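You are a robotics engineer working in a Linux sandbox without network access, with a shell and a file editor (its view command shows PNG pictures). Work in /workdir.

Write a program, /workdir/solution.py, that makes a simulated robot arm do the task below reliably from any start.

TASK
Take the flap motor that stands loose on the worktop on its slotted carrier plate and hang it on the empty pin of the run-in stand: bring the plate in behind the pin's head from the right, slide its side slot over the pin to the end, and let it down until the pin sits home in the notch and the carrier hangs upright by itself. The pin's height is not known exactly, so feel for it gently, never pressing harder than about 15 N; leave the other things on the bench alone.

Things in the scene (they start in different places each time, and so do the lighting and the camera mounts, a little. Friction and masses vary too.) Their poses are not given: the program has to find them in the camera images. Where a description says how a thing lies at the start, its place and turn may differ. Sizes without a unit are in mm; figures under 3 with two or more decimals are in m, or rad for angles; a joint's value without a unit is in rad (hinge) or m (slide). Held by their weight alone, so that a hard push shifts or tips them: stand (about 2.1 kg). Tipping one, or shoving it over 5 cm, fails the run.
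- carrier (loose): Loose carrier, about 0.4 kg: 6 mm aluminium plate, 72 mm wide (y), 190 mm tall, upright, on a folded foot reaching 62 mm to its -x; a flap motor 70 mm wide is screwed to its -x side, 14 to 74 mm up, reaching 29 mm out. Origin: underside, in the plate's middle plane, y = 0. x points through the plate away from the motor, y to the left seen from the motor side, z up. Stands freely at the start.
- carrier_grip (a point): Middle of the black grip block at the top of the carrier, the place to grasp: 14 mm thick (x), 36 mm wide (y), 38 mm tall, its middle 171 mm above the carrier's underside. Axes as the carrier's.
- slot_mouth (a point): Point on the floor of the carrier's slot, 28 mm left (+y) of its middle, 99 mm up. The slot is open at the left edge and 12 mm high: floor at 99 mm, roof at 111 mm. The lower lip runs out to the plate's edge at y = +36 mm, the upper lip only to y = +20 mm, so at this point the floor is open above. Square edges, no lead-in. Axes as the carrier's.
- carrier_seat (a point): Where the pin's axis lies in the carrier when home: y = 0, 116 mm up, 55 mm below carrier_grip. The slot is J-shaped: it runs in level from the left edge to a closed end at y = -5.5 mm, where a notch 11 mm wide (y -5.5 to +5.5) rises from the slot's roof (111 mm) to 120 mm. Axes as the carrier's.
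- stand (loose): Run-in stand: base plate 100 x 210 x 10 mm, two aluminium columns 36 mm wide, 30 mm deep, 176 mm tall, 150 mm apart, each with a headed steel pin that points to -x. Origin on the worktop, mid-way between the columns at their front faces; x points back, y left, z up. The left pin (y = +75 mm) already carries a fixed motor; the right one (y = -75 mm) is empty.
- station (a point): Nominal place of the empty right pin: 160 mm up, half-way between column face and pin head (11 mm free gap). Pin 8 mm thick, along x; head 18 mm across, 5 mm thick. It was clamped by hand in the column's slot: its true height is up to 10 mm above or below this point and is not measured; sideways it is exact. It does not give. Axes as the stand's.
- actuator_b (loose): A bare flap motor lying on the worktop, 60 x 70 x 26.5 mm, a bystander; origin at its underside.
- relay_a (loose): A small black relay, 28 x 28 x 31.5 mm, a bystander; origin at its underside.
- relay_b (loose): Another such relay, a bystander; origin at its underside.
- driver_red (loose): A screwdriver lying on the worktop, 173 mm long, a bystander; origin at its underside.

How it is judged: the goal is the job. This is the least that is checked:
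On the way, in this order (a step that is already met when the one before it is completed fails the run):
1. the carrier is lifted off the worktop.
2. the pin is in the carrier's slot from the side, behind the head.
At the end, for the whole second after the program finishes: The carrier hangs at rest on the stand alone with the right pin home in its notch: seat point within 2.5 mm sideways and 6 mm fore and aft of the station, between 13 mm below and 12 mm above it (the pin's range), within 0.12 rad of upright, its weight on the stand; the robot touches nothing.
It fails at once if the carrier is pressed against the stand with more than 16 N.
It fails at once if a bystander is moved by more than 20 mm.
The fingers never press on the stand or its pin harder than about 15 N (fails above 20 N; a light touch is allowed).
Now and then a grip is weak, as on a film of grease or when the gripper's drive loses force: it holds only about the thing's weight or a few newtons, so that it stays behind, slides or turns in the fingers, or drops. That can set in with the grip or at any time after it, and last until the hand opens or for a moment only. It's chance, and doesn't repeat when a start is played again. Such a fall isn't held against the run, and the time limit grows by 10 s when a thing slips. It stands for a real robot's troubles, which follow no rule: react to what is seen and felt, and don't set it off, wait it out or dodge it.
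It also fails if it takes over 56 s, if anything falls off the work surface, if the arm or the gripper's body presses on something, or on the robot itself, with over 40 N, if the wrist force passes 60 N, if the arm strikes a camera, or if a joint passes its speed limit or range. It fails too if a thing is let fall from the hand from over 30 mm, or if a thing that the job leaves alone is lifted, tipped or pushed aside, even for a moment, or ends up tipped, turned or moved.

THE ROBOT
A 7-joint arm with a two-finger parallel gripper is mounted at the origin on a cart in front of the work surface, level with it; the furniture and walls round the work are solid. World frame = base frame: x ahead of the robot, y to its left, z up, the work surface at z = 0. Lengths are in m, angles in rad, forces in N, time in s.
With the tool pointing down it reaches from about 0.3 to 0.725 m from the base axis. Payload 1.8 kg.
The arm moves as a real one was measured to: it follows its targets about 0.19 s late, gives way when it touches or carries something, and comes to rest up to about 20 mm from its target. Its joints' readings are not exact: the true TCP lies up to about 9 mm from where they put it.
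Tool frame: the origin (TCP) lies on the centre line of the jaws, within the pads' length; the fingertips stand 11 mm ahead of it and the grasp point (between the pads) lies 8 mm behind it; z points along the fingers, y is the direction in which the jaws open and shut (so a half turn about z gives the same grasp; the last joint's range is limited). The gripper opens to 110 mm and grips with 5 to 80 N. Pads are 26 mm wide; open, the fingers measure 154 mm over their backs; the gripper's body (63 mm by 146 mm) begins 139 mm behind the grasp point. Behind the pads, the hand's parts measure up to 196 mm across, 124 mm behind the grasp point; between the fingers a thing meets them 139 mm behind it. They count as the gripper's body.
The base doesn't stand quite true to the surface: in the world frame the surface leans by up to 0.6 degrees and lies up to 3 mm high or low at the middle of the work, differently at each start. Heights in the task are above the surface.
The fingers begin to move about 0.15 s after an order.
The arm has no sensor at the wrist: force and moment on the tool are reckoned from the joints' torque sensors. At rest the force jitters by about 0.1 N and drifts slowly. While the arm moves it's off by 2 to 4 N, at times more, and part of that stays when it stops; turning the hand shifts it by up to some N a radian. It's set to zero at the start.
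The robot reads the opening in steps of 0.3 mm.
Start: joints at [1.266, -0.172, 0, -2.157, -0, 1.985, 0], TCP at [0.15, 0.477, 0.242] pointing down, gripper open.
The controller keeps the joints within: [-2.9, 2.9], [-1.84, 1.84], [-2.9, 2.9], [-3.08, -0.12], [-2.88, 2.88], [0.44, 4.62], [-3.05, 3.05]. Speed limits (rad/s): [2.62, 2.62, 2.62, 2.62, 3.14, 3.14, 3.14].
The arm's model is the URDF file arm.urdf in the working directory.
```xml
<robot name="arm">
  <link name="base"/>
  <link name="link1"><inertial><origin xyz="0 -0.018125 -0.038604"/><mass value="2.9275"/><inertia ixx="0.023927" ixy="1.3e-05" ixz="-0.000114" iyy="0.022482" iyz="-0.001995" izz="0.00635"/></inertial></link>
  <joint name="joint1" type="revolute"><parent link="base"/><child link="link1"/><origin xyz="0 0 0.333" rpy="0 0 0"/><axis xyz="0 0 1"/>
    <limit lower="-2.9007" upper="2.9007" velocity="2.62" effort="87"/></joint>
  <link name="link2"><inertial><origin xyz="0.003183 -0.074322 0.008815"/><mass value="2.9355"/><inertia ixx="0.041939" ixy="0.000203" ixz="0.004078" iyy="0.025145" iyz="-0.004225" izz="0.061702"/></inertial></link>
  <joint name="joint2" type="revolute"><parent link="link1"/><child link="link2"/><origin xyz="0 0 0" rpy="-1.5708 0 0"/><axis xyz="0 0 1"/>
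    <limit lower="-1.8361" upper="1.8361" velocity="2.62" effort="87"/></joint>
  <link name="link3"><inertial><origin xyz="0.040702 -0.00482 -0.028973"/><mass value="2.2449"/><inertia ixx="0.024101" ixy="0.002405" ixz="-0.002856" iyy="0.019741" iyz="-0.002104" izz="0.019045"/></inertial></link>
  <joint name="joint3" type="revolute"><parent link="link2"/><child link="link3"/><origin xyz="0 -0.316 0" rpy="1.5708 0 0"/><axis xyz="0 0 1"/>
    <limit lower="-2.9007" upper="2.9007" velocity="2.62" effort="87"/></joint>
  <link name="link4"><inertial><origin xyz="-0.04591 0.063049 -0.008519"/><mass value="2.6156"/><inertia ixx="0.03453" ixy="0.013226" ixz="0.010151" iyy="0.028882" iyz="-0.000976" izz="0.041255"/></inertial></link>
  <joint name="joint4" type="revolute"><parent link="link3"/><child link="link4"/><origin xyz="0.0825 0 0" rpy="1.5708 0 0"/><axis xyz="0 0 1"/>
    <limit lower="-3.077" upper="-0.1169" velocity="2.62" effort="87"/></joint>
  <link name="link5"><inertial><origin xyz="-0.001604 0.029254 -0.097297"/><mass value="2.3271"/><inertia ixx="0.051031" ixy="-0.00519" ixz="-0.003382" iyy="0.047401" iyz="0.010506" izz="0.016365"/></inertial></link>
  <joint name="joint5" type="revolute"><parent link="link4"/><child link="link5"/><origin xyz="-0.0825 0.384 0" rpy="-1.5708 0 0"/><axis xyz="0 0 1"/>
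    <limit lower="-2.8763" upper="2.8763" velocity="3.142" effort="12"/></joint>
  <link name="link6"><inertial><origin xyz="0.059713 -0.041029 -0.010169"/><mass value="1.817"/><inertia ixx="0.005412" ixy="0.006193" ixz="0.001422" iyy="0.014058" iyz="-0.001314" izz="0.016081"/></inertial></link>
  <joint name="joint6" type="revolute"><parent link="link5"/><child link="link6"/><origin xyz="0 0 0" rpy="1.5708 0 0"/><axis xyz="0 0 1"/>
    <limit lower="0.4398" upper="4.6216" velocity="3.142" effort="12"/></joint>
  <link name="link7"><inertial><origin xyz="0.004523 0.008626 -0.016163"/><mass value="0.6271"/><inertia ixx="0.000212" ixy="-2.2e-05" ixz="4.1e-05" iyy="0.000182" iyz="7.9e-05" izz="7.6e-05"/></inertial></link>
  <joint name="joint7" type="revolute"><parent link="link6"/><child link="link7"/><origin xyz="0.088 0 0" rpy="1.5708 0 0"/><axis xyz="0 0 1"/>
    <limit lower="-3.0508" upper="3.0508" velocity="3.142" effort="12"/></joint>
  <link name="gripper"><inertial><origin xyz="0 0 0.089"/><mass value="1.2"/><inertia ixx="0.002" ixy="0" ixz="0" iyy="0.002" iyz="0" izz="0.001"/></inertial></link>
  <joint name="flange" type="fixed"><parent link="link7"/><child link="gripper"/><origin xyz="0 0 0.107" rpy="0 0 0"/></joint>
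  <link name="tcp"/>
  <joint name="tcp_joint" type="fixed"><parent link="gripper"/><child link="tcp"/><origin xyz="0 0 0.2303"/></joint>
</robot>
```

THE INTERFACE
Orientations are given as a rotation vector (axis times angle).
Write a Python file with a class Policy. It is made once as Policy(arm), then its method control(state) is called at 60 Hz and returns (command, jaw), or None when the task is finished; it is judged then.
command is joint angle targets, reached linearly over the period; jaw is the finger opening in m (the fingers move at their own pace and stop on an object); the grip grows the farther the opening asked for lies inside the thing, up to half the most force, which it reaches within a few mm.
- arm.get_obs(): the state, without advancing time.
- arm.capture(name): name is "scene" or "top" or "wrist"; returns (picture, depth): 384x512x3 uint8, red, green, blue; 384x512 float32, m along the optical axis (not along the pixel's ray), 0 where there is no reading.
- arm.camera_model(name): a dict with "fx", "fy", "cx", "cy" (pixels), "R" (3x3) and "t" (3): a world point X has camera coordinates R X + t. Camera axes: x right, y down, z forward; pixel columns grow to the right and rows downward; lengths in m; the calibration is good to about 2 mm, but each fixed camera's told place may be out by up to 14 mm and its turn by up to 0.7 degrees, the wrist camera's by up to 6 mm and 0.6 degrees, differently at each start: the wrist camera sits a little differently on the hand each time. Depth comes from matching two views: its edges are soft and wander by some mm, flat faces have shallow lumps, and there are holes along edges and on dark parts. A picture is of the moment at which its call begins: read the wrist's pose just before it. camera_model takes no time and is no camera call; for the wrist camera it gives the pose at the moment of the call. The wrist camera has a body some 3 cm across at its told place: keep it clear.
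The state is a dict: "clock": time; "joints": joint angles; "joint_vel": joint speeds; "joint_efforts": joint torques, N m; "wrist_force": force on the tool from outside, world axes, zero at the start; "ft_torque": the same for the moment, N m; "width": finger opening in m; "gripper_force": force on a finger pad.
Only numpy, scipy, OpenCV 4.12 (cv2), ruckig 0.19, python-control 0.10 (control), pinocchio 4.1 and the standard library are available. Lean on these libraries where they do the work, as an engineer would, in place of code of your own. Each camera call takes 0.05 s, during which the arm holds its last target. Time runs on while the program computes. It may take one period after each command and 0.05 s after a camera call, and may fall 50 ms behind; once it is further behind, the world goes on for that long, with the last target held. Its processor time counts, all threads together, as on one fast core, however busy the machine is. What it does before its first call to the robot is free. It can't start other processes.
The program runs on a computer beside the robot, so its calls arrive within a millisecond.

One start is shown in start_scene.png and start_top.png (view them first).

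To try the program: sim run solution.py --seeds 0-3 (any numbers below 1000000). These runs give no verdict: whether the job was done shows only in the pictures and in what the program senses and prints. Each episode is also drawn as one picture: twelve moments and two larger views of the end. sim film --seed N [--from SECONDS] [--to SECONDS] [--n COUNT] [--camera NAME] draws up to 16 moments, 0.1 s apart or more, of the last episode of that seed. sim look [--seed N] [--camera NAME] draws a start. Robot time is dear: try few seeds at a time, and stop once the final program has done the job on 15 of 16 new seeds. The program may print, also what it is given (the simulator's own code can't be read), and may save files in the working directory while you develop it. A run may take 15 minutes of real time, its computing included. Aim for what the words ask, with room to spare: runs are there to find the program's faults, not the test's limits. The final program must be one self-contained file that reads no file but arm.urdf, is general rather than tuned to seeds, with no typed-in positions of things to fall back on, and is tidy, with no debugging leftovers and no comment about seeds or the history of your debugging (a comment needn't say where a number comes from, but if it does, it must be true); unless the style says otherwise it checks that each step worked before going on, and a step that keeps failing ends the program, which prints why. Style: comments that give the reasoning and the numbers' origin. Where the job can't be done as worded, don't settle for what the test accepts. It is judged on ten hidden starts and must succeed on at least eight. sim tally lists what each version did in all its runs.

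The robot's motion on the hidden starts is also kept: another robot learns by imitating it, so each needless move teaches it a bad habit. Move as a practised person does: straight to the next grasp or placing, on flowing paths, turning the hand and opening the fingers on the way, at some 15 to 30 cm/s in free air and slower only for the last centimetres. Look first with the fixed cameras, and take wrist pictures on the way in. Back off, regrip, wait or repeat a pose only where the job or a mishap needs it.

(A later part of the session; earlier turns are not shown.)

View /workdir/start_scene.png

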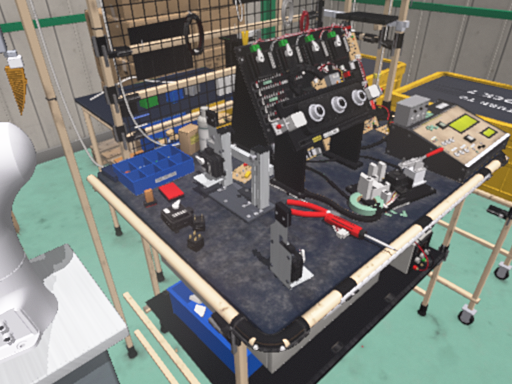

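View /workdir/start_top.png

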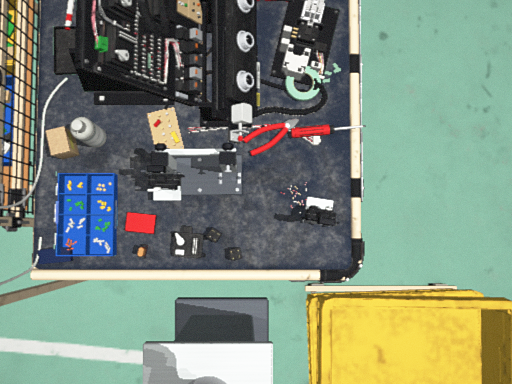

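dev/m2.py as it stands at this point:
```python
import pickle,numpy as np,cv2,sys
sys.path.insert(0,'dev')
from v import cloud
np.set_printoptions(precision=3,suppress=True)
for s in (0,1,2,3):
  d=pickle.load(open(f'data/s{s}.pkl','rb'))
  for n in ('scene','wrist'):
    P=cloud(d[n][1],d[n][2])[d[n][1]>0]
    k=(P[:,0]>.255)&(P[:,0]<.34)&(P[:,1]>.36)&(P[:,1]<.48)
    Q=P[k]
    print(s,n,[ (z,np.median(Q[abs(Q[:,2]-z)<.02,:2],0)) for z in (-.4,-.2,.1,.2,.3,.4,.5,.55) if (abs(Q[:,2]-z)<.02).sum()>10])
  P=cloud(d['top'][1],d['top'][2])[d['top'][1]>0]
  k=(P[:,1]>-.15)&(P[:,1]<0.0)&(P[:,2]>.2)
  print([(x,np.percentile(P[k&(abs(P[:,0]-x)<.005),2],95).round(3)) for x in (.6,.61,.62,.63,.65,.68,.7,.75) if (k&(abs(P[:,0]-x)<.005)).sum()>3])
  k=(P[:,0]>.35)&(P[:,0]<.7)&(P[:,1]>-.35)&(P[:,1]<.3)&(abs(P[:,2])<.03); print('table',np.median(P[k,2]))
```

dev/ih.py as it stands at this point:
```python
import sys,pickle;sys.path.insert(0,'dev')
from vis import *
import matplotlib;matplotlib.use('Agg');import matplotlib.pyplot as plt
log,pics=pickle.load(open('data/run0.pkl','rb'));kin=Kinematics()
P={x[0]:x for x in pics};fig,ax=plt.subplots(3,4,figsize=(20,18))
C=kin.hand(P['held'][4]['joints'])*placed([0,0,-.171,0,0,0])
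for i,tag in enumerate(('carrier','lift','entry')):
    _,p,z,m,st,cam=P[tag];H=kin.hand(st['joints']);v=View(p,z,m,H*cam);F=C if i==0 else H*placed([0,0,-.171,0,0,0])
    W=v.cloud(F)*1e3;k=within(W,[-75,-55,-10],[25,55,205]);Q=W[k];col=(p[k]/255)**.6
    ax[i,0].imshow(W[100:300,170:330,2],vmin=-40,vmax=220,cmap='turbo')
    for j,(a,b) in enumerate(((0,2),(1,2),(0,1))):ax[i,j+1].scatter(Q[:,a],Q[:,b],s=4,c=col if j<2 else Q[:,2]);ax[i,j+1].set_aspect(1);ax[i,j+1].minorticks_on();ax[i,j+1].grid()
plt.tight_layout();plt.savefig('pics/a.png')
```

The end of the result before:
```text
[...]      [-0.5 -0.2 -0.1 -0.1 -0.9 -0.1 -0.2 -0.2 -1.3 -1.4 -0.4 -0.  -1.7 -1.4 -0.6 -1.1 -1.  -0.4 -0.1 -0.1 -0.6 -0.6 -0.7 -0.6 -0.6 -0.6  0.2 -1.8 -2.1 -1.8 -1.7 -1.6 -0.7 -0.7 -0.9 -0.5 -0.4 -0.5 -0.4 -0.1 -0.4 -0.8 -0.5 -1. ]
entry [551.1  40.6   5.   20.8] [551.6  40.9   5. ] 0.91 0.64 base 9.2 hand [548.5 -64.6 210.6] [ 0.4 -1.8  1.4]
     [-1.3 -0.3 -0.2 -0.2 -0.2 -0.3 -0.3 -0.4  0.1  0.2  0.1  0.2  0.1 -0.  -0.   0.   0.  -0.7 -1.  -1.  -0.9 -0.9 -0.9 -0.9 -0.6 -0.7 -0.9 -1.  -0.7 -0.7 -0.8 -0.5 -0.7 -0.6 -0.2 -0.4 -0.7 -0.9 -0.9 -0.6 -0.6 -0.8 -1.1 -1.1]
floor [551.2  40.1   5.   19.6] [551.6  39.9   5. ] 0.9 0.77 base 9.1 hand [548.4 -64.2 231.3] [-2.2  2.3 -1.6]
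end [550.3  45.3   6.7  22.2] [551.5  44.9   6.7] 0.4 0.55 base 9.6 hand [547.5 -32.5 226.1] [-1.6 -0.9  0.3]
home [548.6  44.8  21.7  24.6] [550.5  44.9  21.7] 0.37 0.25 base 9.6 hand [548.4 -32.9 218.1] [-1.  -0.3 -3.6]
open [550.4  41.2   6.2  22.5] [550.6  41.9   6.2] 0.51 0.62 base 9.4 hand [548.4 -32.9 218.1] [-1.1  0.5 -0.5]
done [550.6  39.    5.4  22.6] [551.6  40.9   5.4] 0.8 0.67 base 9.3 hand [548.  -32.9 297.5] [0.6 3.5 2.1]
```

```bash
cd /workdir; cat > solution.py <<'E'
"""Hang the flap motor's carrier on the empty pin of the run-in stand.

The top camera tells roughly where carrier and stand are. The hand takes the grip
block from above, with the wrist camera over the slot's mouth: from there it sees
plate and pin in one picture, so the errors of camera mount and joint readings
drop out of the 2.5 mm that the plate has on either side behind the pin's head.
The rest goes by touch: raise the slot's floor to the pin, slide to the slot's
end, let down until the pin takes the weight.

Poses are pinocchio SE3s, in m. Dimensions of things are written in mm, in the
frames of the task's description; they are the task's unless marked as measured.
"""
from collections import deque

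import cv2
import numpy as np
import pinocchio as pin
from ruckig import ControlInterface, InputParameter, Ruckig, Synchronization, Trajectory
from scipy.optimize import least_squares

DT = 1 / 60
MM = 1e-3
WORLD = pin.SE3.Identity()


class Mishap(Exception):
    """A step did not work out."""


class Slip(Mishap):
    """The carrier moved in the fingers or left them."""


def mm(*values):
    return np.array(values, float) * MM


def placed(x=0., y=0., z=0., roll=0., pitch=0., yaw=0.):
    return pin.SE3(pin.rpy.rpyToMatrix(roll, pitch, yaw), np.array([x, y, z], float))


def shifted(x, y, z):
    """A pure shift, given in mm."""
    return placed(*mm(x, y, z))


def coordinates(pose):
    return np.r_[pose.translation, pin.rpy.matrixToRpy(pose.rotation)]


def within(points, low, high):
    return ((points > low) & (points < high)).all(-1)


# ------------------------------------------------------------------------ the arm

# The hand frame lies at the grasp point, 8 mm behind the TCP. Its axes are those of a
# carrier held upright: x across the jaws, y towards the wrist camera, z up.
HAND_IN_TOOL = pin.SE3(np.array([[0., 1, 0], [1, 0, 0], [0, 0, -1]]), mm(0, 0, -8))

# The arm's own servo, identified from logged targets, angles and torques in free air:
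# springs and dampers at the joints and at the flange, acting on a target 0.1 s old.
JOINT_SPRING = np.array([40., 30, 50, 25, 35, 25, 10])
JOINT_DAMPER = np.array([4., 6, 5, 5, 3, 2, 1])
FLANGE_SPRING = np.repeat([400., 15], 3)
FLANGE_DAMPER = np.repeat([37., 2], 3)
DELAY = 0.1
# From the same log: the torque that keeps a joint moving is BIAS +- FRICTION (N m).
FRICTION = np.array([.87, 1.13, .75, .96, .70, .73, .52])
BIAS = np.array([-.35, -1.6, .42, 1.3, -.08, .05, 0])


class Kinematics:
    def __init__(self):
        self.model = pin.buildModelFromUrdf("arm.urdf")
        tcp = self.model.frames[self.model.getFrameId("tcp")]
        self.hand_id = self.model.addFrame(pin.Frame(
            "hand", tcp.parentJoint, tcp.placement * HAND_IN_TOOL, pin.FrameType.OP_FRAME))
        self.flange_id = self.model.getFrameId("gripper")
        self.data = self.model.createData()

    def hand(self, q):
        pin.framesForwardKinematics(self.model, self.data, q)
        return self.data.oMf[self.hand_id].copy()

    def jacobian(self, q, frame):
        return pin.computeFrameJacobian(
            self.model, self.data, q, frame, pin.LOCAL_WORLD_ALIGNED).copy()

    def torque(self, q, v=np.zeros(7), a=np.zeros(7)):
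        return pin.rnea(self.model, self.data, q, v, a).copy()

    def solve(self, goal, q):
        """Joint angles near q for a hand pose. Joint 3 stays put, so the elbow stays up."""
        q, free = q.copy(), [0, 1, 3, 4, 5, 6]
        for _ in range(3):
            now = self.hand(q)
            error = np.r_[goal.translation - now.translation,
                          pin.log3(goal.rotation @ now.rotation.T)]
            q[free] += np.linalg.solve(self.jacobian(q, self.hand_id)[:, free], error)
        return q


class Path:
    """The hand's course in (x, y, z, roll, pitch, yaw), as a sum of straight strokes.

    A stroke begun before the last one ends rounds the corner between the two, and a
    correction from a picture is just one more stroke, so the hand need not stop.
    """

    def __init__(self, start):
        self.goal = np.array(start)
        self.strokes = []

    def add(self, now, goal, speed, accel=1., duration=None):
        """Start a stroke from the former goal to a new one; returns the time it ends."""
        step = goal - self.goal
        # Ruckig limits each axis; scaling by the leading axis' share limits their sum.
        share = (abs(step[:3]).max() + 1e-9) / (np.linalg.norm(step[:3]) + 1e-9)
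        order = self.limits(speed * share, accel * share)
        order.target_position = np.where(abs(step) > 1e-7, step, 0.)
        order.minimum_duration = duration
        return self.start(now, order)

    def brake(self, now):
        """Drop all strokes and come to rest quickly; returns the time of rest."""
        before, here, after = (self.at(now + d) for d in (-DT, 0, DT))
        self.goal, self.strokes = here, []
        order = self.limits(1., 3.)
        order.control_interface = ControlInterface.Velocity
        order.synchronization = Synchronization.No
        order.current_velocity = (after - before) / (2 * DT)
        return self.start(now, order)

    @staticmethod
    def limits(speed, accel):
        order = InputParameter(6)
        order.max_velocity = [speed] * 3 + [2.3] * 3  # the wrist's limit is 3.14 rad/s
        order.max_acceleration = [accel] * 3 + [6.] * 3
        order.max_jerk = [6 * accel] * 3 + [36.] * 3
        order.synchronization = Synchronization.Phase
        return order

    def start(self, now, order):
        stroke = Trajectory(6)
        Ruckig(6).calculate(order, stroke)
        step = np.array(stroke.at_time(stroke.duration)[0])
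        self.strokes.append((now, stroke, step))
        self.goal = self.goal + step
        return now + stroke.duration

    def at(self, t):
        here = self.goal.copy()
        for begun, stroke, step in self.strokes:
            if t < begun + stroke.duration:
                here += np.array(stroke.at_time(max(t - begun, 0.))[0]) - step
        return here


class Servo:
    """Makes the soft, sticky arm follow a path to about 1 mm, and tells the force on it."""

    def __init__(self, kin, state):
        self.kin = kin
        q = state["joints"]
        self.sent = deque([(state["clock"], q, q)], maxlen=12)  # time, target, reference
        self.bias = BIAS.copy()
        self.load = 0.          # weight in the hand, N
        self.touching = False   # in contact, an error must not be learnt as friction
        self.forces = deque(maxlen=15)

    def acting(self, now):
        """The target that acts on the arm now, and the angles it was meant to bring."""
        times, targets, references = map(np.array, zip(*self.sent))
        return (np.array([np.interp(now - DELAY, times, column) for column in rows.T])
                for rows in (targets, references))

    def impedance(self, q):
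        J = self.kin.jacobian(q, self.kin.flange_id)
        return (J, np.diag(JOINT_SPRING) + J.T * FLANGE_SPRING @ J,
                np.diag(JOINT_DAMPER) + J.T * FLANGE_DAMPER @ J)

    def sense(self, state):
        """The wrist force is reckoned from the torque sensors and shares their error of
        2 to 4 N. That error shows as the difference between their readings and the torque
        that the servo is known to exert; without it, about 0.3 N of noise is left."""
        q = state["joints"]
        J, spring, damper = self.impedance(q)
        target, _ = self.acting(state["clock"])
        exerted = self.kin.torque(q) + spring @ (target - q) - damper @ state["joint_vel"]
        error = np.linalg.lstsq(J.T, exerted - state["joint_efforts"], rcond=None)[0]
        self.forces.append(state["wrist_force"] - error[:3])

    def force(self, samples=5):
        """A median, since a step in the target leaves a spike of one or two samples."""
        return np.median(list(self.forces)[-samples:], axis=0)

    def command(self, state, path):
        """The target at which the servo's springs give the torque that the path needs."""
        now, kin = state["clock"], self.kin
        then, held, near = self.sent[-1]
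        before, here, after = (kin.solve(placed(*path.at(now + d)), near) for d in (-DT, 0, DT))
        if now - then > 1.5 * DT:  # the last target was held while a picture was taken
            self.sent.append((now - DT, held, before))
        v, a = (after - before) / (2 * DT), (after - 2 * here + before) / DT ** 2
        J, spring, damper = self.impedance(here)
        _, meant = self.acting(now)
        error = meant - state["joints"]
        # The gains were tuned on a replica of the identified arm with its friction 15 % off.
        # The bounded bias keeps the arm soft: it yields by about 1 mm per N.
        if not self.touching:
            self.bias += 3 * DT * np.clip(spring @ error, -.5, .5)
            self.bias = np.clip(self.bias, BIAS - .8 * FRICTION, BIAS + .8 * FRICTION)
        torque = (damper @ v + kin.torque(here, v, a) - kin.torque(here) + J[2] * self.load
                  + self.bias + .95 * FRICTION * np.tanh((v + 6 * error) / .005)
                  + .5 * spring @ error)
        target = here + np.linalg.solve(spring, torque)
        self.sent.append((now, target, here))
        return target


# ------------------------------------------------------------------------ seeing

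class View:
    """A picture with its depth, and the pose of the camera that took it."""

    def __init__(self, picture, depth, model, pose):
        self.picture, self.depth, self.pose = picture, depth, pose
        self.focal = np.array([model["fx"], model["fy"]])
        self.centre = np.array([model["cx"], model["cy"]])
        self.size = np.array(depth.shape[::-1])
        grey = cv2.cvtColor(picture, cv2.COLOR_RGB2GRAY).astype(np.float32)
        self.grey = cv2.GaussianBlur(grey, (0, 0), .7)

    def pixels(self, points, frame):
        into = self.pose.actInv(frame)
        p = points @ into.rotation.T + into.translation
        return p[..., :2] / p[..., 2:] * self.focal + self.centre

    def points(self, frame, low, high, dark=False):
        """The depth points in a box of the frame; if asked, only the black ones."""
        corners = np.stack(np.meshgrid(*zip(low, high)), -1).reshape(-1, 3)
        uv = np.clip(self.pixels(corners, frame), 0, self.size).astype(int)
        (u0, v0), (u1, v1) = uv.min(0), uv.max(0)
        good = self.depth[v0:v1, u0:u1] > 0
        if dark:  # the fingers are orange, the metal is bright
            rgb = self.picture[v0:v1, u0:u1].astype(int)
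            good &= (rgb[..., 0] - rgb[..., 2] < 16) & (rgb[..., 1] < 130)
        vu = np.argwhere(good) + [v0, u0]
        rays = np.c_[(vu[:, ::-1] - self.centre) / self.focal, np.ones(len(vu))]
        out = frame.actInv(self.pose)
        points = (rays * self.depth[tuple(vu.T)][:, None]) @ out.rotation.T + out.translation
        return points[within(points, low, high)]

    def pixel_size(self, point):
        return self.pose.actInv(point)[2] / self.focal[0]

    def shade(self, uv):
        flat = uv.reshape(len(uv), -1, 2).astype(np.float32)
        values = cv2.remap(self.grey, flat, None, cv2.INTER_LINEAR,
                           borderMode=cv2.BORDER_REPLICATE)
        return values.reshape(uv.shape[:-1])


class Outline:
    """Straight edges of a thing, matched to steps in a picture's brightness.

    Edges in the depth wander by some mm; in the picture they are good to a pixel.
    Each is given as (start, end, direction to its brighter side, number of samples).
    """

    def __init__(self, edges):
        rows = []
        for start, end, bright, count in edges:
            start, span = mm(*start), mm(*end) - mm(*start)
            rows += [(start + span * (i + .5) / count, span / np.linalg.norm(span) * MM,
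                      mm(*bright)) for i in range(count)]
        self.points, self.along, self.bright = map(np.array, zip(*rows))

    def project(self, view, frame):
        uv = view.pixels(self.points, frame)
        along = view.pixels(self.points + self.along, frame) - uv
        along /= np.linalg.norm(along, axis=1, keepdims=True)
        across = along[:, ::-1] * [1, -1]
        side = (view.pixels(self.points + self.bright, frame) - uv) * across
        return uv, along, across * np.sign(side.sum(1, keepdims=True))

    def search(self, view, frame, slack):
        """The best contrast within slack pixels of the frame, and the shift (m) to it."""
        steps = np.arange(-slack, slack + 1.)
        shifts = np.dstack(np.meshgrid(steps, steps)).reshape(-1, 2)
        uv, _, across = self.project(view, frame)
        bright, dark = (view.shade(uv + shifts[:, None] + gap * across) for gap in (2, -2))
        contrast = ((bright - dark) / (bright + dark + 20)).mean(1)
        best = np.argmax(contrast - .002 * np.linalg.norm(shifts, axis=1))  # ties: the nearer
        size = view.pixel_size(frame.act(self.points.mean(0)))
        return contrast[best], view.pose.rotation @ np.r_[shifts[best] * size, 0]

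    def fit(self, view, frame, spread, reach):
        """Refine a pose. Spread is how far each of its six coordinates may be off, in its
        own axes; 0 holds one fixed. Also returns the share of samples that lie on an edge."""
        spread, free = np.array(spread), np.flatnonzero(spread)

        def moved(x):
            return frame * placed(*(spread * np.bincount(free, x, 6)))

        def misfit(x):
            return ((view.pixels(self.points, moved(x)) - found) * across).sum(1) * seen

        x = np.zeros(len(free))
        for pixels in (reach, 2):
            uv, along, across = self.project(view, moved(x))
            offset, seen = self.steepest(view, uv, along, across, pixels)
            found = uv + offset[:, None] * across
            x = least_squares(lambda x: np.r_[misfit(x), .5 * x], x,
                              loss="soft_l1", f_scale=.4, max_nfev=8).x
        return moved(x), np.mean(seen & (abs(misfit(x)) < 1.5))

    @staticmethod
    def steepest(view, uv, along, across, reach):
        """How far across each sample the brightness rises most, and whether it does."""
        steps = np.arange(-reach - 1, reach + 1.25, .5)
        line = uv[:, None] + steps[:, None] * across[:, None]
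        profile = np.mean([view.shade(line + d * along[:, None]) for d in (-1.5, 0, 1.5)], 0)
        slope = profile[:, 2:] - profile[:, :-2]
        k = slope[:, 1:-1].argmax(1) + 1
        left, peak, right = (slope[np.arange(len(k)), k + i] for i in (-1, 0, 1))
        seen = (peak > 4) & (peak >= np.maximum(left, right)) & within(uv, 4, view.size - 5)
        vertex = .25 * (right - left) / np.maximum(2 * peak - left - right, 1e-3)
        return np.where(seen, steps[k + 1] + vertex, 0), seen


# Measured in wrist pictures: the foot's top (4 mm up, 67 mm wide), the crossbar behind the
# columns (125 mm up, 15 mm wide), and the 0.3 mm by which bright faces bleed into dark ones.
FOOT_EDGES = [((-62, -30, 4), (-62, 30, 4), (1, 0, 0), 10),
              ((-60, 33.5, 4), (-44, 33.5, 4), (0, -1, 0), 5),
              ((-60, -33.5, 4), (-48, -33.5, 4), (0, 1, 0), 4)]
PLATE_EDGES = [((-3.3, 20, 116), (-3.3, 20, 146), (1, 0, 0), 4),   # the edge above the slot
               ((3.3, 20, 116), (3.3, 20, 146), (-1, 0, 0), 4),
               ((-1, 18, 152), (1, 18, 152), (0, 1, 0), 4)]        # where it enters the block
BAR_EDGES = [((29.2, -50, 125), (29.2, 50, 125), (1, 0, 0), 14),
             ((44.8, -50, 125), (44.8, 50, 125), (-1, 0, 0), 14)]
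CAP_EDGES = [((.4, -91, 176), (.4, -59, 176), (-1, 0, 0), 12),     # the right column's black top
             ((29.6, -91, 176), (29.6, -59, 176), (1, 0, 0), 8),
             ((2, -57.4, 176), (28, -57.4, 176), (0, 1, 0), 8),
             ((2, -92.6, 176), (28, -92.6, 176), (0, -1, 0), 8)]
FOOT, CARRIER = Outline(FOOT_EDGES), Outline(FOOT_EDGES + PLATE_EDGES)
BAR, COLUMN = Outline(BAR_EDGES), Outline(CAP_EDGES + BAR_EDGES)

# The stand as the top camera's blurred depth shows it: x from, to, y from, to, height.
STAND_BLOCKS = [(-10, 44, -93, -57, 170), (-10, 44, 57, 93, 170), (30, 44, -57, 57, 110),
                (-42, -10, 40, 110, 115), (-14, 0, 57, 93, 215)]


def calibrate_wrist(view, width):
    """The wrist camera's true pose on the hand, from the fingertips in its picture.

    The view's pose is the told one, in the hand frame. The tips are 19 mm below the
    grasp point; the fingers' backs, as measured, widen by 1 mm in 1.8.
    """
    edges = []
    for side in (-1, 1):
        x = side * (width / 2 / MM + .3)
        edges += [((x, -10, -19), (x, 10, -19), (-side, 0, 0), 10),
                  ((x, -13.2, -17), (x, -13.2, 11), (0, -1, 0), 8),
                  ((x + side, 13.2, -16), (x + 16 * side, 13.2, 11), (side, 0, 0), 8)]
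    tips = Outline(edges)
    _, shift = tips.search(view, WORLD, 16)  # 6 mm and 0.6 degrees make 14 pixels
    hand, share = tips.fit(view, placed(*shift), [.004, .004, .004, 0, 0, .01], 3)
    if share < .6:
        raise Mishap("the fingertips are not to be made out in the wrist picture")
    return hand.actInv(view.pose)


class Bench:
    """A height map of all within the arm's reach, from the top camera."""

    CELL = .004
    LOW, HIGH = np.array([.28, -.38]), np.array([.76, .38])

    def __init__(self, view):
        self.view = view
        points = view.points(WORLD, [*self.LOW, -.04], [*self.HIGH, .4])
        flat = np.c_[points[:, :2], np.ones(len(points))]
        # Most of it is bare worktop, so a plane through the commonest heights is the worktop.
        self.plane = np.array([0, 0, np.percentile(points[:, 2], 35)])
        for band in (.008, .004, .003):
            near = np.flatnonzero(abs(flat @ self.plane - points[:, 2]) < band)[::10]
            self.plane = np.linalg.lstsq(flat[near], points[near, 2], rcond=None)[0]
        shape = np.ceil((self.HIGH - self.LOW) / self.CELL).astype(int) + 1
        self.heights = np.full(shape, -1, np.float32)
        index = ((points[:, :2] - self.LOW) / self.CELL).astype(int)
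        np.maximum.at(self.heights, tuple(index.T),
                      (points[:, 2] - flat @ self.plane).astype(np.float32))
        self.known = self.heights > -1
        self.heights[~self.known] = 0
        self.cells = self.LOW + (np.dstack(np.indices(shape)) + .5) * self.CELL

    def standing(self, x, y, yaw):
        return placed(x, y, self.plane @ [x, y, 1], yaw=yaw)

    def covered(self, frame, low, high):
        local = (self.cells - frame.translation[:2]) @ frame.rotation[:2, :2]
        return within(local, mm(*low), mm(*high))

    def find_stand(self):
        """Match the stand's relief, turned up to 0.5 rad from facing the robot."""
        cells = np.dstack(np.mgrid[-20:21, -34:35]) * self.CELL / MM
        matches = []
        for yaw in np.linspace(-.5, .5, 11):
            local = cells @ placed(yaw=yaw).rotation[:2, :2]
            relief = np.zeros(cells.shape[:2], np.float32)
            for x0, x1, y0, y1, top in STAND_BLOCKS:
                relief[within(local, [x0, y0], [x1, y1])] = top
            scores = cv2.matchTemplate(self.heights, cv2.GaussianBlur(relief, (0, 0), 1),
                                       cv2.TM_CCOEFF_NORMED)
            _, score, _, (j, i) = cv2.minMaxLoc(scores)
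            matches.append((score, *self.cells[i + 20, j + 34], yaw))
        score, *place = max(matches)
        stand, share = BAR.fit(self.view, self.standing(*place), [.01, 0, 0, 0, 0, .1], 5)
        if score < .5 or share < .5:
            raise Mishap("the stand is not to be seen from above")
        return stand

    def find_carrier(self, stand):
        """A small thing some 190 mm tall, with the bright foot showing which way it faces."""
        raised = (self.heights > .045) & ~self.covered(stand, (-50, -100), (65, 130))
        count, labels = cv2.connectedComponents(cv2.dilate(raised.astype(np.uint8), None))
        best, carrier = .25, None  # measured: the foot's contrast is above 0.4
        for label in range(1, count):
            blob = (labels == label) & raised
            top = self.heights[blob].max()
            if not (.13 < top < .21 and 40 < blob.sum() < 450):
                continue
            x, y = self.cells[blob & (self.heights > top - .035)].mean(0)
            for yaw in np.linspace(-np.pi, np.pi, 48, endpoint=False):
                contrast, _ = FOOT.search(self.view, self.standing(x, y, yaw), 3)
                if contrast > best:
                    best, carrier = contrast, self.standing(x, y, yaw)
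        if carrier is None:
            raise Mishap("no upright carrier is to be seen from above")
        return FOOT.fit(self.view, carrier, [.01, .01, 0, 0, 0, .2], 5)[0]

    def clear_place(self, near, stand, carrier):
        """The nearest point with 55 mm of bare worktop round it, enough for the foot
        (46 mm from middle to corner). The carrier's own first place counts as bare."""
        bare = cv2.medianBlur((self.known & (self.heights < .008)).astype(np.uint8), 3) > 0
        bare |= self.covered(carrier, (-70, -55), (25, 55))
        bare &= ~self.covered(stand, (-65, -115), (55, 115))
        room = cv2.distanceTransform(np.pad(bare, 1).astype(np.uint8), cv2.DIST_L2, 5)[1:-1, 1:-1]
        places = np.vstack([self.cells[room * self.CELL > .055], carrier.act(mm(-30, 0, 0))[:2]])
        return places[np.linalg.norm(places - near, axis=1).argmin()]


def locate_carrier(view, guess, low, high, held=False):
    """The carrier's pose from a wrist picture, or None. The top of its grip block is
    sought between the corners low and high (mm, in the guessed carrier frame)."""
    points = view.points(guess, mm(*low), mm(*high), dark=True)
    # The top is the highest 4 mm layer that holds a quarter of its 14 x 36 mm.
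    enough = int(125 * MM ** 2 / view.pixel_size(guess.act(mm(0, 0, 190))) ** 2)
    z = np.sort(points[:, 2])
    dense = z[enough:][z[enough:] - z[:-enough] < 4 * MM] if len(z) > enough else []
    if not len(dense):
        return None
    top = points[abs(points[:, 2] - dense[-1] + 3 * MM) < 4 * MM]
    top = top[np.linalg.norm(top - np.median(top, axis=0), axis=1) < 26 * MM]
    if len(top) < enough:
        return None
    x, y = np.percentile(top[:, :2], [3, 97], axis=0).mean(0)
    block = guess * placed(0 if held else x, y, np.median(top[:, 2]))

    # The foot, 186 mm further down, tells how it is turned and how it leans.
    def hanging(roll=0., pitch=0., yaw=0.):
        return block * placed(0, 0, 0, roll, pitch, yaw) * shifted(0, 0, -190)

    yaws = [0.] if held else np.linspace(-.2, .2, 5)
    contrast, shift, yaw = max(((*FOOT.search(view, hanging(yaw=yaw), 18), yaw) for yaw in yaws),
                               key=lambda match: match[0])
    shift = hanging(yaw=yaw).rotation.T @ shift / .186
    frame = hanging(shift[1], -shift[0], yaw) if contrast > .08 else hanging()
    spread = [.001, .002, 0, .02, .01, 0] if held else [.002, .002, 0, .02, .02, .1]
    # The fit turns the frame about the foot; its shift is far less free than the block's.
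    frame, share = CARRIER.fit(view, frame, spread, 4)
    return frame if share > .3 else None


def locate_stand(view, guess):
    """The stand's pose from a wrist picture of its right column."""
    low = np.array([-35, -125])
    points = view.points(guess, mm(*low, 168), mm(65, -25, 184))
    level = np.zeros((101, 101), np.float32)  # 1 mm cells: what is as high as the column
    level[tuple((points[:, :2] / MM - low).astype(int).T)] = 1
    level = cv2.morphologyEx(level, cv2.MORPH_CLOSE, np.ones((3, 3)))
    # Its top is 30 x 36 mm, with air in front and at both sides; behind it is a knob.
    kernel = np.full((36, 48), -1, np.float32)
    kernel[6:, 6:42] = 1
    _, area, _, (j, i) = cv2.minMaxLoc(cv2.matchTemplate(level, kernel, cv2.TM_CCORR))
    if area < .5 * 30 * 36:
        raise Mishap("the stand's column is not in the wrist picture")
    middle = mm(*(low + [i + 21, j + 24]))
    top = np.median(points[within(points[:, :2], middle - .012, middle + .012), 2])
    frame = guess * placed(*(np.r_[middle, top] - mm(15, -75, 176)))
    # Turning about the column, not the stand's middle, keeps the depth's place as the prior.
    stand, share = COLUMN.fit(view, frame, [.003, .003, 0, 0, 0, .03], 5)
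    if share < .3:
        raise Mishap("the column's edges are not to be made out")
    return stand


def pin_height(view, stand):
    """Rough height (mm) of the pin's axis from depth; unseen, the lowest it can be."""
    shaft = view.points(stand, mm(-9, -77.5, 148), mm(-3, -72.5, 180))
    return np.clip(np.median(shaft[:, 2]) / MM - 3.5, 150, 170) if len(shaft) > 15 else 150.


# ------------------------------------------------------------------------ the job

GRIP_HEIGHT = 171       # mm, the grip block's middle on the carrier
WEIGHT = 3.9            # N, until it has been felt
OPEN, AJAR, SHUT = .054, .036, 0.
CARRY_HEIGHT = 45       # mm under the carrier; the tallest bystander is 31.5 mm
HOVER = 120             # mm above the grip: time to correct by the wrist picture on the way down
# The pin's axis in the carrier (mm). The slot's floor is at 99, its roof at 111, its end
# at y = -5.5, the notch's top at 120; the pin's radius is 4.
MOUTH_Y, END_Y = 28, -1.5
FLOOR_Z, SLOT_Z, SEAT_Z = 103, 105, 116
ENTRY_Z = 112           # the floor then passes 4 mm under the pin's head
STAGE_Y = 105           # the turning foot (72 mm) clears the column (18 mm) by 15 mm
LEAN = .015             # rad, foot away from the column: worktop and hand are up to 1 degree off
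TOUCH = 1.8             # N, six times the noise
BUMP = 6.               # N, on a move that should touch nothing
ATTEMPTS = 5


class Policy:
    """The job is one generator, which yields once in each control period."""

    def __init__(self, arm):
        self.arm = arm
        self.kin = Kinematics()
        self.job = self.work()
        self.state = self.servo = self.path = self.jaw = None
        self.camera = None      # wrist camera in the hand frame
        self.bench = None
        self.first_seen = None  # stand and carrier, in the top camera's slightly false world
        self.stand = self.carrier = None
        self.pin_z = 150.       # mm; the lowest it can be, until seen and felt
        self.grip = None        # carrier in the hand frame, while it is held
        self.empty = np.zeros(3)    # force reading with nothing in the hand
        self.free = np.zeros(3)     # and with the carrier hanging free in it

    def control(self, state):
        self.state = state
        if self.servo is None:
            self.servo = Servo(self.kin, state)
            self.path = Path(coordinates(self.hand))
            self.jaw = state["width"]
        self.servo.sense(state)
        try:
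            next(self.job)
        except StopIteration:
            return None
        except Mishap as mishap:
            print(f"Stopped: {mishap}.")
            return None
        return self.servo.command(self.arm.get_obs(), self.path), self.jaw

    def work(self):
        self.survey()
        yield from self.reach_over()
        for _ in range(ATTEMPTS):
            try:
                if self.grip is None:
                    yield from self.pick()
                if not self.on_pin():
                    yield from self.bring_in()
                    yield from self.feel_for_pin()
                yield from self.seat()
                yield from self.let_go()
                print(f"The carrier hangs on the pin, felt {self.pin_z:.1f} mm up.")
                return
            except Mishap as mishap:
                print(f"At {self.now:.1f} s: {mishap}.")
                yield from self.recover(mishap)
        raise Mishap(f"{ATTEMPTS} attempts have failed")

    # -- the steps

    def survey(self):
        told = self.capture("wrist")
        told.pose = self.hand.actInv(told.pose)
        self.camera = calibrate_wrist(told, self.state["width"])
        self.bench = Bench(self.capture("top"))
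        self.stand = self.bench.find_stand()
        self.carrier = self.bench.find_carrier(self.stand)
        self.first_seen = self.stand, self.carrier

    def reach_over(self):
        """Swing round to above the carrier, turning the hand and narrowing the jaws.

        A post stands close beside the parked hand, so the swing first draws in towards
        the base, and the hand turns only after that. The camera must end up on the slot's
        side, even where the other way round would be the shorter turn.
        """
        hover = self.course(self.carrier * shifted(0, 0, GRIP_HEIGHT + HOVER))
        drawn_in = self.path.goal * [.72, .72, 1, 0, 0, 1]
        drawn_in[2] = hover[2]
        self.jaw = OPEN
        yield from self.until(self.go(drawn_in, .28) - .45)
        bearing = np.mean([np.arctan2(p[1], p[0]) for p in (drawn_in, hover)])
        midway = np.r_[.37 * np.cos(bearing), .37 * np.sin(bearing), drawn_in[2:]]
        corner = self.go(midway, .28)
        yield from self.until(self.now + .25)
        turned = self.go(np.r_[midway[:5], hover[5]], .28, duration=1.9)
        yield from self.until(corner - .45)
        yield from self.until(self.go(hover, .28, duration=turned + .2 - self.now) - .45)

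    def pick(self):
        """Come down on the grip block, correcting by a wrist picture, and close."""
        def above():
            return self.course(self.carrier * shifted(0, 0, GRIP_HEIGHT))

        self.jaw = OPEN
        end = self.go(above(), .15, accel=.5)
        yield from self.until(self.now + .35)
        seen = locate_carrier(self.look(), self.carrier, (-40, -45, 170), (40, 45, 210))
        if seen is None:
            raise Mishap("the grip block is not under the hand")
        if self.carrier is self.first_seen[1]:  # the top camera is out alike for both things
            self.stand = placed(*(seen.translation - self.carrier.translation)) * self.stand
        self.carrier = seen
        end = max(end, self.go(above(), .15))
        # The fingers start 0.15 s after the order, by when the hand is there.
        yield from self.until(end - .05, rest=self.empty)
        self.jaw = SHUT
        yield from self.until(self.now + .8, done=lambda: self.state["gripper_force"] > 20)
        if not self.between_fingers():
            raise Mishap("the fingers did not close on the grip block")
        _, y, z = self.hand.actInv(self.carrier.act(mm(0, 0, GRIP_HEIGHT)))
        self.grip = placed(0, y, z) * shifted(0, 0, -GRIP_HEIGHT)
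        if not self.on_pin():
            yield from self.lift()

    def lift(self):
        self.servo.load = WEIGHT
        rise = CARRY_HEIGHT * MM - self.clearance()
        self.go(self.path.goal + [0, 0, rise, 0, 0, 0], .15)
        yield from self.until(self.now + .38)  # about 15 mm up: a carrier left behind shows
        self.check_grip(self.look(), tolerance=5, always=True)

    def bring_in(self):
        """Carry it round to the pin's right and in, until the pin is over the slot's mouth."""
        self.servo.load = WEIGHT
        self.free = self.empty - [0, 0, WEIGHT]
        stage = self.holding(STAGE_Y, self.pin_z - CARRY_HEIGHT, ahead=8)
        turned = self.go(np.r_[self.path.goal[:3], stage[3:]], .22)
        end = self.go(stage, .22, duration=turned - self.now)
        while end - self.now > 1.3:
            yield from self.carry(self.now + .6)
            self.check_grip(self.look())
        yield from self.carry(end - .35)
        # The plate starts well ahead of the column's face and closes in as the pictures
        # get better; their error grows by up to 2 % of the distance still to go.
        end = self.go(self.holding(MOUTH_Y + 3, self.pin_z - CARRY_HEIGHT, ahead=8), .08, accel=.4)
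        for moment, ahead in ((self.now + .4, 2), (self.now + .8, 1), (end, 0)):
            yield from self.carry(moment)
            view = self.look()
            self.check_grip(view)
            self.stand = locate_stand(view, self.stand)
            self.pin_z = pin_height(view, self.stand)
            if ahead:
                self.go(self.holding(MOUTH_Y, ENTRY_Z, ahead), .05)
        self.go(self.holding(MOUTH_Y, ENTRY_Z), .03)
        yield from self.carry(self.now + .15)
        self.free = self.servo.force(15)
        self.servo.load = np.clip(self.empty[2] - self.free[2], 3, 5)

    def feel_for_pin(self):
        """Raise the slot's floor until it touches the pin from below."""
        up = np.array([0, 0, 1.])
        touched = yield from self.feel(self.holding(MOUTH_Y, FLOOR_Z - 4), up, .018)
        self.check_grip(self.look())
        if not touched:  # higher than it looked: go on through the rest of its range
            rest = 170 - self.pin_z
            touched = yield from self.feel(self.holding(MOUTH_Y, FLOOR_Z - 4 - rest), up, .018)
            self.check_grip(self.look())
        x, y, z = self.pin_in_carrier()
        felt = self.pin_z + FLOOR_Z - z
        if not (touched and 146 < felt < 174 and abs(x) < 3 and abs(y - MOUTH_Y) < 5):
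            raise Mishap("the slot's floor did not meet the pin")
        self.pin_z = felt

    def seat(self):
        """Slide the slot over the pin to its end and let the notch down on it.

        With the pin in the slot, letting go would tip the carrier off. So a slip is made
        up for with the hand here, and a snag is met by levelling and a little more force.
        """
        left, down = self.stand.rotation[:, 1], np.array([0, 0, -1.])
        for force in (TOUCH, 3., 4.5):
            self.servo.load = self.empty[2] - self.free[2]
            _, y, z = self.pin_in_carrier()
            if z < SEAT_Z - 4:
                end = self.go(self.holding(y, SLOT_Z), .02, accel=.5)
                yield from self.until(max(end - .15, self.now + .15))
                touched = yield from self.feel(self.holding(END_Y - 5, SLOT_Z), left, .025, force)
                self.follow_grip(self.look())
                _, y, z = self.pin_in_carrier()
                if not self.on_pin():
                    raise Mishap("the pin did not enter the slot")
                if y > END_Y + 4:
                    continue
                if touched:  # the slot's end is a better measure than the pictures
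                    self.stand = self.stand * shifted(0, END_Y - y, 0)
                self.go(self.holding(0, max(z, SLOT_Z)), .02, accel=.5)
                yield from self.until(self.now + .2)
            borne = yield from self.feel(self.holding(0, SEAT_Z + 5), down, .018, 2.5)
            self.servo.load = 0.
            self.follow_grip(self.look())
            if borne and self.at_home():
                return
        raise Mishap("the pin does not go home")

    def let_go(self):
        self.carrier, self.grip = self.hand * self.grip, None
        self.jaw = AJAR  # little room behind the stand
        yield from self.until(self.now + .25)
        yield from self.until(self.go(self.path.goal + mm(0, 0, 75, 0, 0, 0), .15) + DELAY)
        seen = locate_carrier(self.look(), self.carrier, (-15, -35, 175), (15, 35, 205))
        if seen is None:
            raise Mishap("the carrier is not on the pin")
        self.carrier = seen
        if not self.at_home() or seen.rotation[2, 2] < np.cos(.1):
            raise Mishap("the carrier does not hang home and upright")

    # -- when something has gone wrong

    def recover(self, mishap):
        """Get back to a state from which the job can go on."""
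        yield from self.until(self.path.brake(self.now) + DELAY)
        if self.grip is not None and self.between_fingers():
            self.follow_grip(self.look())
            if self.on_pin():
                yield from self.back_out()
            if self.clearance() > .004:
                yield from self.withdraw()
                if not isinstance(mishap, Slip):
                    return
            yield from self.set_down()
        if self.grip is not None:
            self.carrier, self.grip = self.hand * self.grip, None
        self.servo.load = 0.
        self.jaw = OPEN
        yield from self.until(self.now + .45)  # the fingers open, the carrier stops rocking
        yield from self.find_again()

    def back_out(self):
        """Lift the pin out of the notch and slide off it, the way it came in."""
        _, y, _ = self.pin_in_carrier()
        self.servo.load = WEIGHT
        yield from self.until(self.go(self.holding(y, SLOT_Z), .02) + DELAY)
        clear = self.holding(MOUTH_Y + 4, SLOT_Z)
        if (yield from self.feel(clear, -self.stand.rotation[:, 1], .025, BUMP)):
            raise Mishap("the carrier is stuck on the pin")

    def withdraw(self):
        """If the carrier is by the column, take it away to the right."""
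        x, y, z = self.pin_in_carrier()
        if abs(x) < 20 and abs(y) < STAGE_Y - 15:
            goal = self.holding(STAGE_Y, max(z, SLOT_Z) + 2, ahead=1)
            yield from self.until(self.go(goal, .08, accel=.4))

    def set_down(self):
        """Stand the carrier upright on bare worktop, to take it afresh."""
        carrier = self.hand * self.grip
        x, y, z, _, _, yaw = coordinates(carrier)
        height = self.clearance()
        if height > .015:  # it may have been carried over something
            stand, first = self.first_seen
            offset = (self.stand.translation - stand.translation)[:2]
            middle = carrier.act(mm(-30, 0, 0))[:2] - offset
            x, y = [x, y] + self.bench.clear_place(middle, stand, first) - middle
        over = self.course(placed(x, y, z, yaw=yaw) * self.grip.inverse())
        yield from self.until(self.go(over, .12) - .1)
        if height > .012:
            yield from self.until(self.go(over - [0, 0, height - .008, 0, 0, 0], .1) - .1)
        self.free = self.empty - [0, 0, WEIGHT]
        yield from self.feel(over - [0, 0, height + .008, 0, 0, 0], np.array([0, 0, -1.]), .03, 2.5)
        self.follow_grip(self.look())

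    def find_again(self):
        """With open fingers, find the carrier and put the hand over its grip block."""
        def sought():
            """It is where it was last seen, or else it stands on the worktop near there."""
            x, y, _, _, _, yaw = coordinates(self.carrier)
            standing = placed(x, y, self.stand.translation[2], yaw=yaw)
            view = self.look()
            seen = locate_carrier(view, self.carrier, (-20, -35, 178), (20, 35, 202))
            return seen or locate_carrier(view, standing, (-60, -60, 180), (60, 60, 205))

        seen = sought()
        if seen is not None:
            x, y, _ = self.hand.actInv(seen.act(mm(0, 0, GRIP_HEIGHT))) / MM
            if abs(x) < 12 and abs(y) < 25:  # still between the fingers or right under them
                self.carrier = seen
                return
        high = self.path.goal * [1, 1, 1, 0, 0, 1]
        high[2] = self.stand.translation[2] + (GRIP_HEIGHT + HOVER) * MM
        yield from self.until(self.go(high, .2))
        seen = sought()
        if seen is None:  # out of the top camera's way, for a look at the whole bench
            high[:2] *= .32 / np.linalg.norm(high[:2])
            yield from self.until(self.go(high, .25) + DELAY)
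            seen = Bench(self.capture("top")).find_carrier(self.first_seen[0])
        self.carrier = seen
        hover = self.course(seen * shifted(0, 0, GRIP_HEIGHT + HOVER))
        yield from self.until(self.go(hover, .25) - .2)

    # -- what is known

    @property
    def now(self):
        return self.arm.get_obs()["clock"]

    @property
    def hand(self):
        return self.kin.hand(self.state["joints"])

    def capture(self, name):
        self.state = self.arm.get_obs()
        model = self.arm.camera_model(name)
        pose = pin.SE3(np.array(model["R"]), np.array(model["t"])).inverse()
        return View(*self.arm.capture(name), model, pose)

    def look(self):
        view = self.capture("wrist")
        view.pose = self.hand * self.camera
        return view

    def between_fingers(self):
        return .009 < self.state["width"] < .018  # the block is 14 mm; the pads give 2

    def follow_grip(self, view, always=False):
        """Measure the carrier in the hand; returns how far its seat has moved there (mm).
        Changes under 2 mm are taken as noise, which must not blur what has been felt."""
        seen = locate_carrier(view, self.hand * self.grip, (-4, -35, 145), (4, 35, 205), held=True)
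        if seen is None:
            return np.inf
        grip, seat = self.hand.actInv(seen), mm(0, 0, SEAT_Z)
        moved = np.linalg.norm(grip.act(seat) - self.grip.act(seat)) / MM
        if always or moved > 2:
            self.grip = grip
        return moved

    def check_grip(self, view, tolerance=3, always=False):
        moved = self.follow_grip(view, always)
        if moved > tolerance:
            raise Slip(f"the carrier has slipped {moved:.0f} mm in the fingers"
                       if np.isfinite(moved) else "the carrier is not to be seen in the fingers")

    def clearance(self):
        """Height of the held carrier's underside over the worktop."""
        return (self.hand * self.grip).translation[2] - self.stand.translation[2]

    def station(self):
        """The middle of the pin's free length, in the stand's axes."""
        return self.stand * shifted(-5.5, -75, self.pin_z)

    def pin_in_carrier(self):
        carrier = self.carrier if self.grip is None else self.hand * self.grip
        return carrier.actInv(self.station().translation) / MM

    def on_pin(self):
        return within(self.pin_in_carrier(), (-6, -8, 99), (6, 21, 123))

    def at_home(self):
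        """In the notch the pin is 9 mm higher than it can be anywhere else in the slot."""
        return within(self.pin_in_carrier(), (-6, -5, SEAT_Z - 4), (6, 5, SEAT_Z + 5))

    # -- moving

    def course(self, hand):
        """Path coordinates of a hand pose, its yaw chosen to suit the last joint.

        That joint is at 0 when the camera points away from the base, and turns 3.05 rad
        either way. In the gap the hand stops short and the pads turn the carrier the rest.
        """
        goal = coordinates(hand)
        middle = np.arctan2(goal[1], goal[0]) - np.pi / 2
        last = self.path.goal[5]
        turn = last + (goal[5] - last + np.pi) % (2 * np.pi) - np.pi - middle
        if abs(turn) > 3.2:
            turn -= 2 * np.pi * np.sign(turn)
        goal[5] = middle + np.clip(turn, -2.97, 2.97)
        return goal

    def holding(self, y, z, ahead=0.):
        """Where the hand holds the carrier square to the stand with the pin at (y, z) in
        it, and the plate so many mm ahead of the middle of the gap."""
        carrier = self.station() * placed(-ahead * MM, pitch=LEAN) * shifted(0, -y, -z)
        return self.course(carrier * self.grip.inverse())

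    def go(self, goal, speed, **limits):
        self.servo.touching = False
        return self.path.add(self.now, goal, speed, **limits)

    def until(self, moment, rest=None, done=lambda: False):
        """Let the path run. Given the force that is due, stop at a bump."""
        while self.now < moment and not done():
            yield
            if rest is not None and np.linalg.norm(self.servo.force() - rest) > BUMP:
                raise Mishap("the hand has bumped into something")

    def carry(self, moment):
        def lost():
            return not self.between_fingers() or self.servo.force(9)[2] > self.empty[2] - 1

        yield from self.until(moment, rest=self.free, done=lost)
        if lost():
            raise Slip("the carrier's weight has left the hand")

    def feel(self, goal, direction, speed, force=TOUCH):
        """Move towards goal until something resists along direction; returns whether so."""
        end = self.go(goal, speed, accel=.3)
        while self.now < end + 2 * DELAY:
            yield
            if not self.between_fingers():
                raise Slip("the carrier has left the fingers")
            change = self.servo.force() - self.free
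            resistance = -change @ direction
            self.servo.touching = np.linalg.norm(change) > 1
            if resistance > force or np.linalg.norm(change) > force + BUMP:
                # The path runs ahead of the hand; take it back to where the hand is.
                here = self.path.at(self.now)
                here[:3] += direction * (direction @ (self.hand.translation - here[:3]))
                self.path = Path(here)
                return resistance > force
        return False
E
cat > dev/tt.py <<'E'
import sys,pickle,time;sys.path[:0]=['.']
from solution import *
np.set_printoptions(precision=1,suppress=True,linewidth=250)
kin=Kinematics()
for s in range(18):
    d=pickle.load(open(f'data/s{s}.pkl','rb'));p,z,m=d['wrist'];t0=time.process_time();P=lambda m:pin.SE3(m['R'],m['t']).inverse()
    v=View(p,z,m,kin.hand(d['st']['joints']).actInv(P(m)));c=calibrate_wrist(v,d['st']['width']);p,z,m=d['top'];B=Bench(View(p,z,m,P(m)));S=B.find_stand();C=B.find_carrier(S)
    print(s,coordinates(v.pose*c.inverse())*1e3,coordinates(S)*1e3,coordinates(C)*1e3,FOOT.search(B.view,C,2)[0].round(2),round(time.process_time()-t0,3),(B.clear_place(S.act(mm(-35,-180,0))[:2],S,C)-S.act(mm(-35,-180,0))[:2])*1e3)
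log,pics=pickle.load(open('data/run0.pkl','rb'))
S=placed(0.5511, 0.0404, 0.005 , 0,0, 0.0207);C=placed(.4362,-.1968,.0042,yaw=-1.09)
for tag,p,z,m,st,cam in pics[2:-1]:
    H=kin.hand(st['joints']);v=View(p,z,m,H*cam);t0=time.process_time()
    if tag in('carrier','pre'):r=locate_carrier(v,C,(-40,-45,170),(40,45,210));print(tag,coordinates(r)*1e3,r.act(mm(0,0,171))*1e3)
    elif tag in('open','done'):r=locate_carrier(v,G,(-15,-35,175),(15,35,205));print(tag,coordinates(S.actInv(r)*shifted(0,0,116))*1e3)
    else:G=locate_carrier(v,H*shifted(0,0,-171),(-4,-35,145),(4,35,205),True);print(tag,coordinates(H.actInv(G)*shifted(0,0,116))*1e3,time.process_time()-t0)
    if tag in('stand','entry','floor'):r=locate_stand(v,S);print('      ',coordinates(r*shifted(0,-75,0))*1e3,pin_height(v,r))
E
OMP_NUM_THREADS=1 python3 dev/tt.py
```

```text
0 [ 1.3 -3.4  0.7  0.   0.   6. ] [550.8  42.1   0.4   0.   -0.   45.6] [  436.2  -187.5    -1.5     0.      0.  -1071.7] 0.45 0.067 [  9.9 -10.7]
1 [-4.1 -2.6  0.1  0.   0.   4.3] [547.  105.4  -4.9   0.   -0.  132. ] [  480.8  -206.2    -7.5     0.      0.  -1683. ] 0.49 0.06 [-1.9 -0.3]
2 [ 1.4 -4.3 -1.7  0.   0.  -7.2] [ 558.     2.    14.6    0.     0.  -129.5] [ 508.6 -191.9   12.     0.    -0.  1163.2] 0.5 0.051 [-14.1 -10. ]
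3 [-0.  0.  2.  0.  0.  2.] [535.2 -14.3   6.    0.   -0.   25. ] [  497.4  -227.6     5.8     0.      0.  -2999.2] 0.5 0.053 [1.3 1.1]
4 [ 0.1  1.2 -5.2  0.   0.   6.9] [537.5  41.6 -13.9   0.    0.  -99.5] [ 458.4 -115.5  -13.9    0.    -0.  2319.7] 0.48 0.049 [ 1.2 -0. ]
5 [ 1.7  4.4 -2.9  0.   0.  -4.3] [ 543.9   46.2   -9.4    0.     0.  -114.1] [ 501.7 -143.8  -11.2    0.    -0.  1942.8] 0.44 0.045 [ 1.4 -1.4]
6 [ 1.7 -0.7  3.5  0.   0.   3.7] [529.9 -10.    4.5   0.   -0.  112.8] [ 460.2 -182.5    4.5    0.     0.   -33.1] 0.45 0.048 [ 22.6 -13.2]
7 [-1.3 -0.7  0.8  0.   0.   5.3] [561.5  86.    6.4   0.    0.  -72.9] [  521.   -266.4     1.8     0.      0.  -2788.5] 0.47 0.047 [0.5 1. ]
8 [-1.5 -1.6  0.5  0.   0.  -7.2] [546.8  89.7   7.2   0.   -0.   84.1] [  512.9  -132.6     6.5     0.      0.  -2482.5] 0.47 0.047 [10.9 -5.4]
9 [2.7 0.4 0.6 0.  0.  0.7] [587.9  45.8   9.    0.   -0.   82.2] [ 545.8 -186.2    9.1    0.    -0.  1225. ] 0.55 0.048 [-1.8 -1.5]
10 [-4.1 -3.3 -4.   0.  -0.   5.2] [517.3 -38.    4.7   0.    0.  -39.5] [ 479.4 -259.     2.3    0.    -0.  2591.4] 0.5 0.064 [-1.2 -1.5]
11 [  2.8  -4.8  -2.9   0.    0.  -11. ] [ 516.    25.8   -4.3    0.     0.  -137.6] [ 483.4 -186.7   -4.6    0.    -0.   850.7] 0.5 0.047 [-2.7 -2.3]
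12 [-0.7  1.7  3.2  0.   0.  -0.5] [549.5  22.    0.2   0.    0.  -79. ] [ 473.6 -256.8   -1.8    0.    -0.   387.6] 0.44 0.048 [1.6 0.7]
13 [ 3.6  0.1  1.7  0.   0.  -2.9] [561.5  86.    4.2   0.    0.  -96. ] [ 406.2 -218.     1.8    0.    -0.  2671. ] 0.49 0.048 [0.6 3.8]
14 [ 1.2 -2.4  0.2  0.   0.   1.3] [566.4  62.1   6.3   0.   -0.  120.8] [ 532.3 -182.2    6.6    0.     0.  -395.2] 0.49 0.048 [-3.4  2.8]
15 [-5.7  0.   3.   0.  -0.   0.4] [566.5  98.    2.1   0.   -0.   21.6] [ 454.6 -208.2   -1.5    0.    -0.  1599.1] 0.45 0.049 [26.6 12.7]
16 [-0.5 -3.5  2.3  0.   0.  -3.7] [538.6  18.    1.3   0.    0.  -44. ] [  453.5  -247.3     2.5     0.      0.  -2684.7] 0.48 0.048 [-1.7 -1.7]
17 [-0.4  3.3  3.4  0.   0.  -7.8] [548.9  73.8  -0.8   0.   -0.  120.8] [ 475.  -177.6   -3.9    0.     0.  -172.6] 0.46 0.061 [-1.8 -0.9]
carrier [  434.9  -198.7     4.4     7.2    -7.9 -1091.4] [ 433.2 -198.1  175.4]
pre [  436.3  -196.9     4.3    15.4     2.7 -1084.8] [ 434.2 -198.6  175.3]
held [  0.5  -2.2 -55.4   8.    6.3  -0. ] 0.00669465300000005
lift [  0.2  -2.2 -55.4   7.5   6.2  -0. ] 0.006142631999999981
stand [  0.1  -2.2 -55.5   7.8   6.5  -0. ] 0.005917761999999938
       [553.7 -37.2   3.6   0.   -0.   15.1] 156.85210270512724
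stand [  0.2  -2.2 -55.5   8.    6.7  -0. ] 0.0063253819999999905
       [553.3 -35.2   4.    0.   -0.   12.4] 157.21019028744112
entry [  0.2  -2.2 -55.5   7.1   6.8  -0. ] 0.006146662999999997
       [552.7 -34.2   5.    0.   -0.   23.5] 156.90049694252014
floor [  0.2  -2.4 -55.6  -0.    6.7  -0. ] 0.005919832000000014
       [552.7 -34.8   5.    0.   -0.   21.5] 156.97788272968648
end [  0.1  -2.2 -55.5   6.7   7.2  -0. ] 0.00637295300000007
home [  0.   -2.2 -55.5   8.5   7.8  -0. ] 0.00696068400000005
open [ -4.9 -75.4 157.3  -6.8 -13.3   3. ]
done [ -4.7 -77.3 157.1  -5.5 -11.2   0.1]
```

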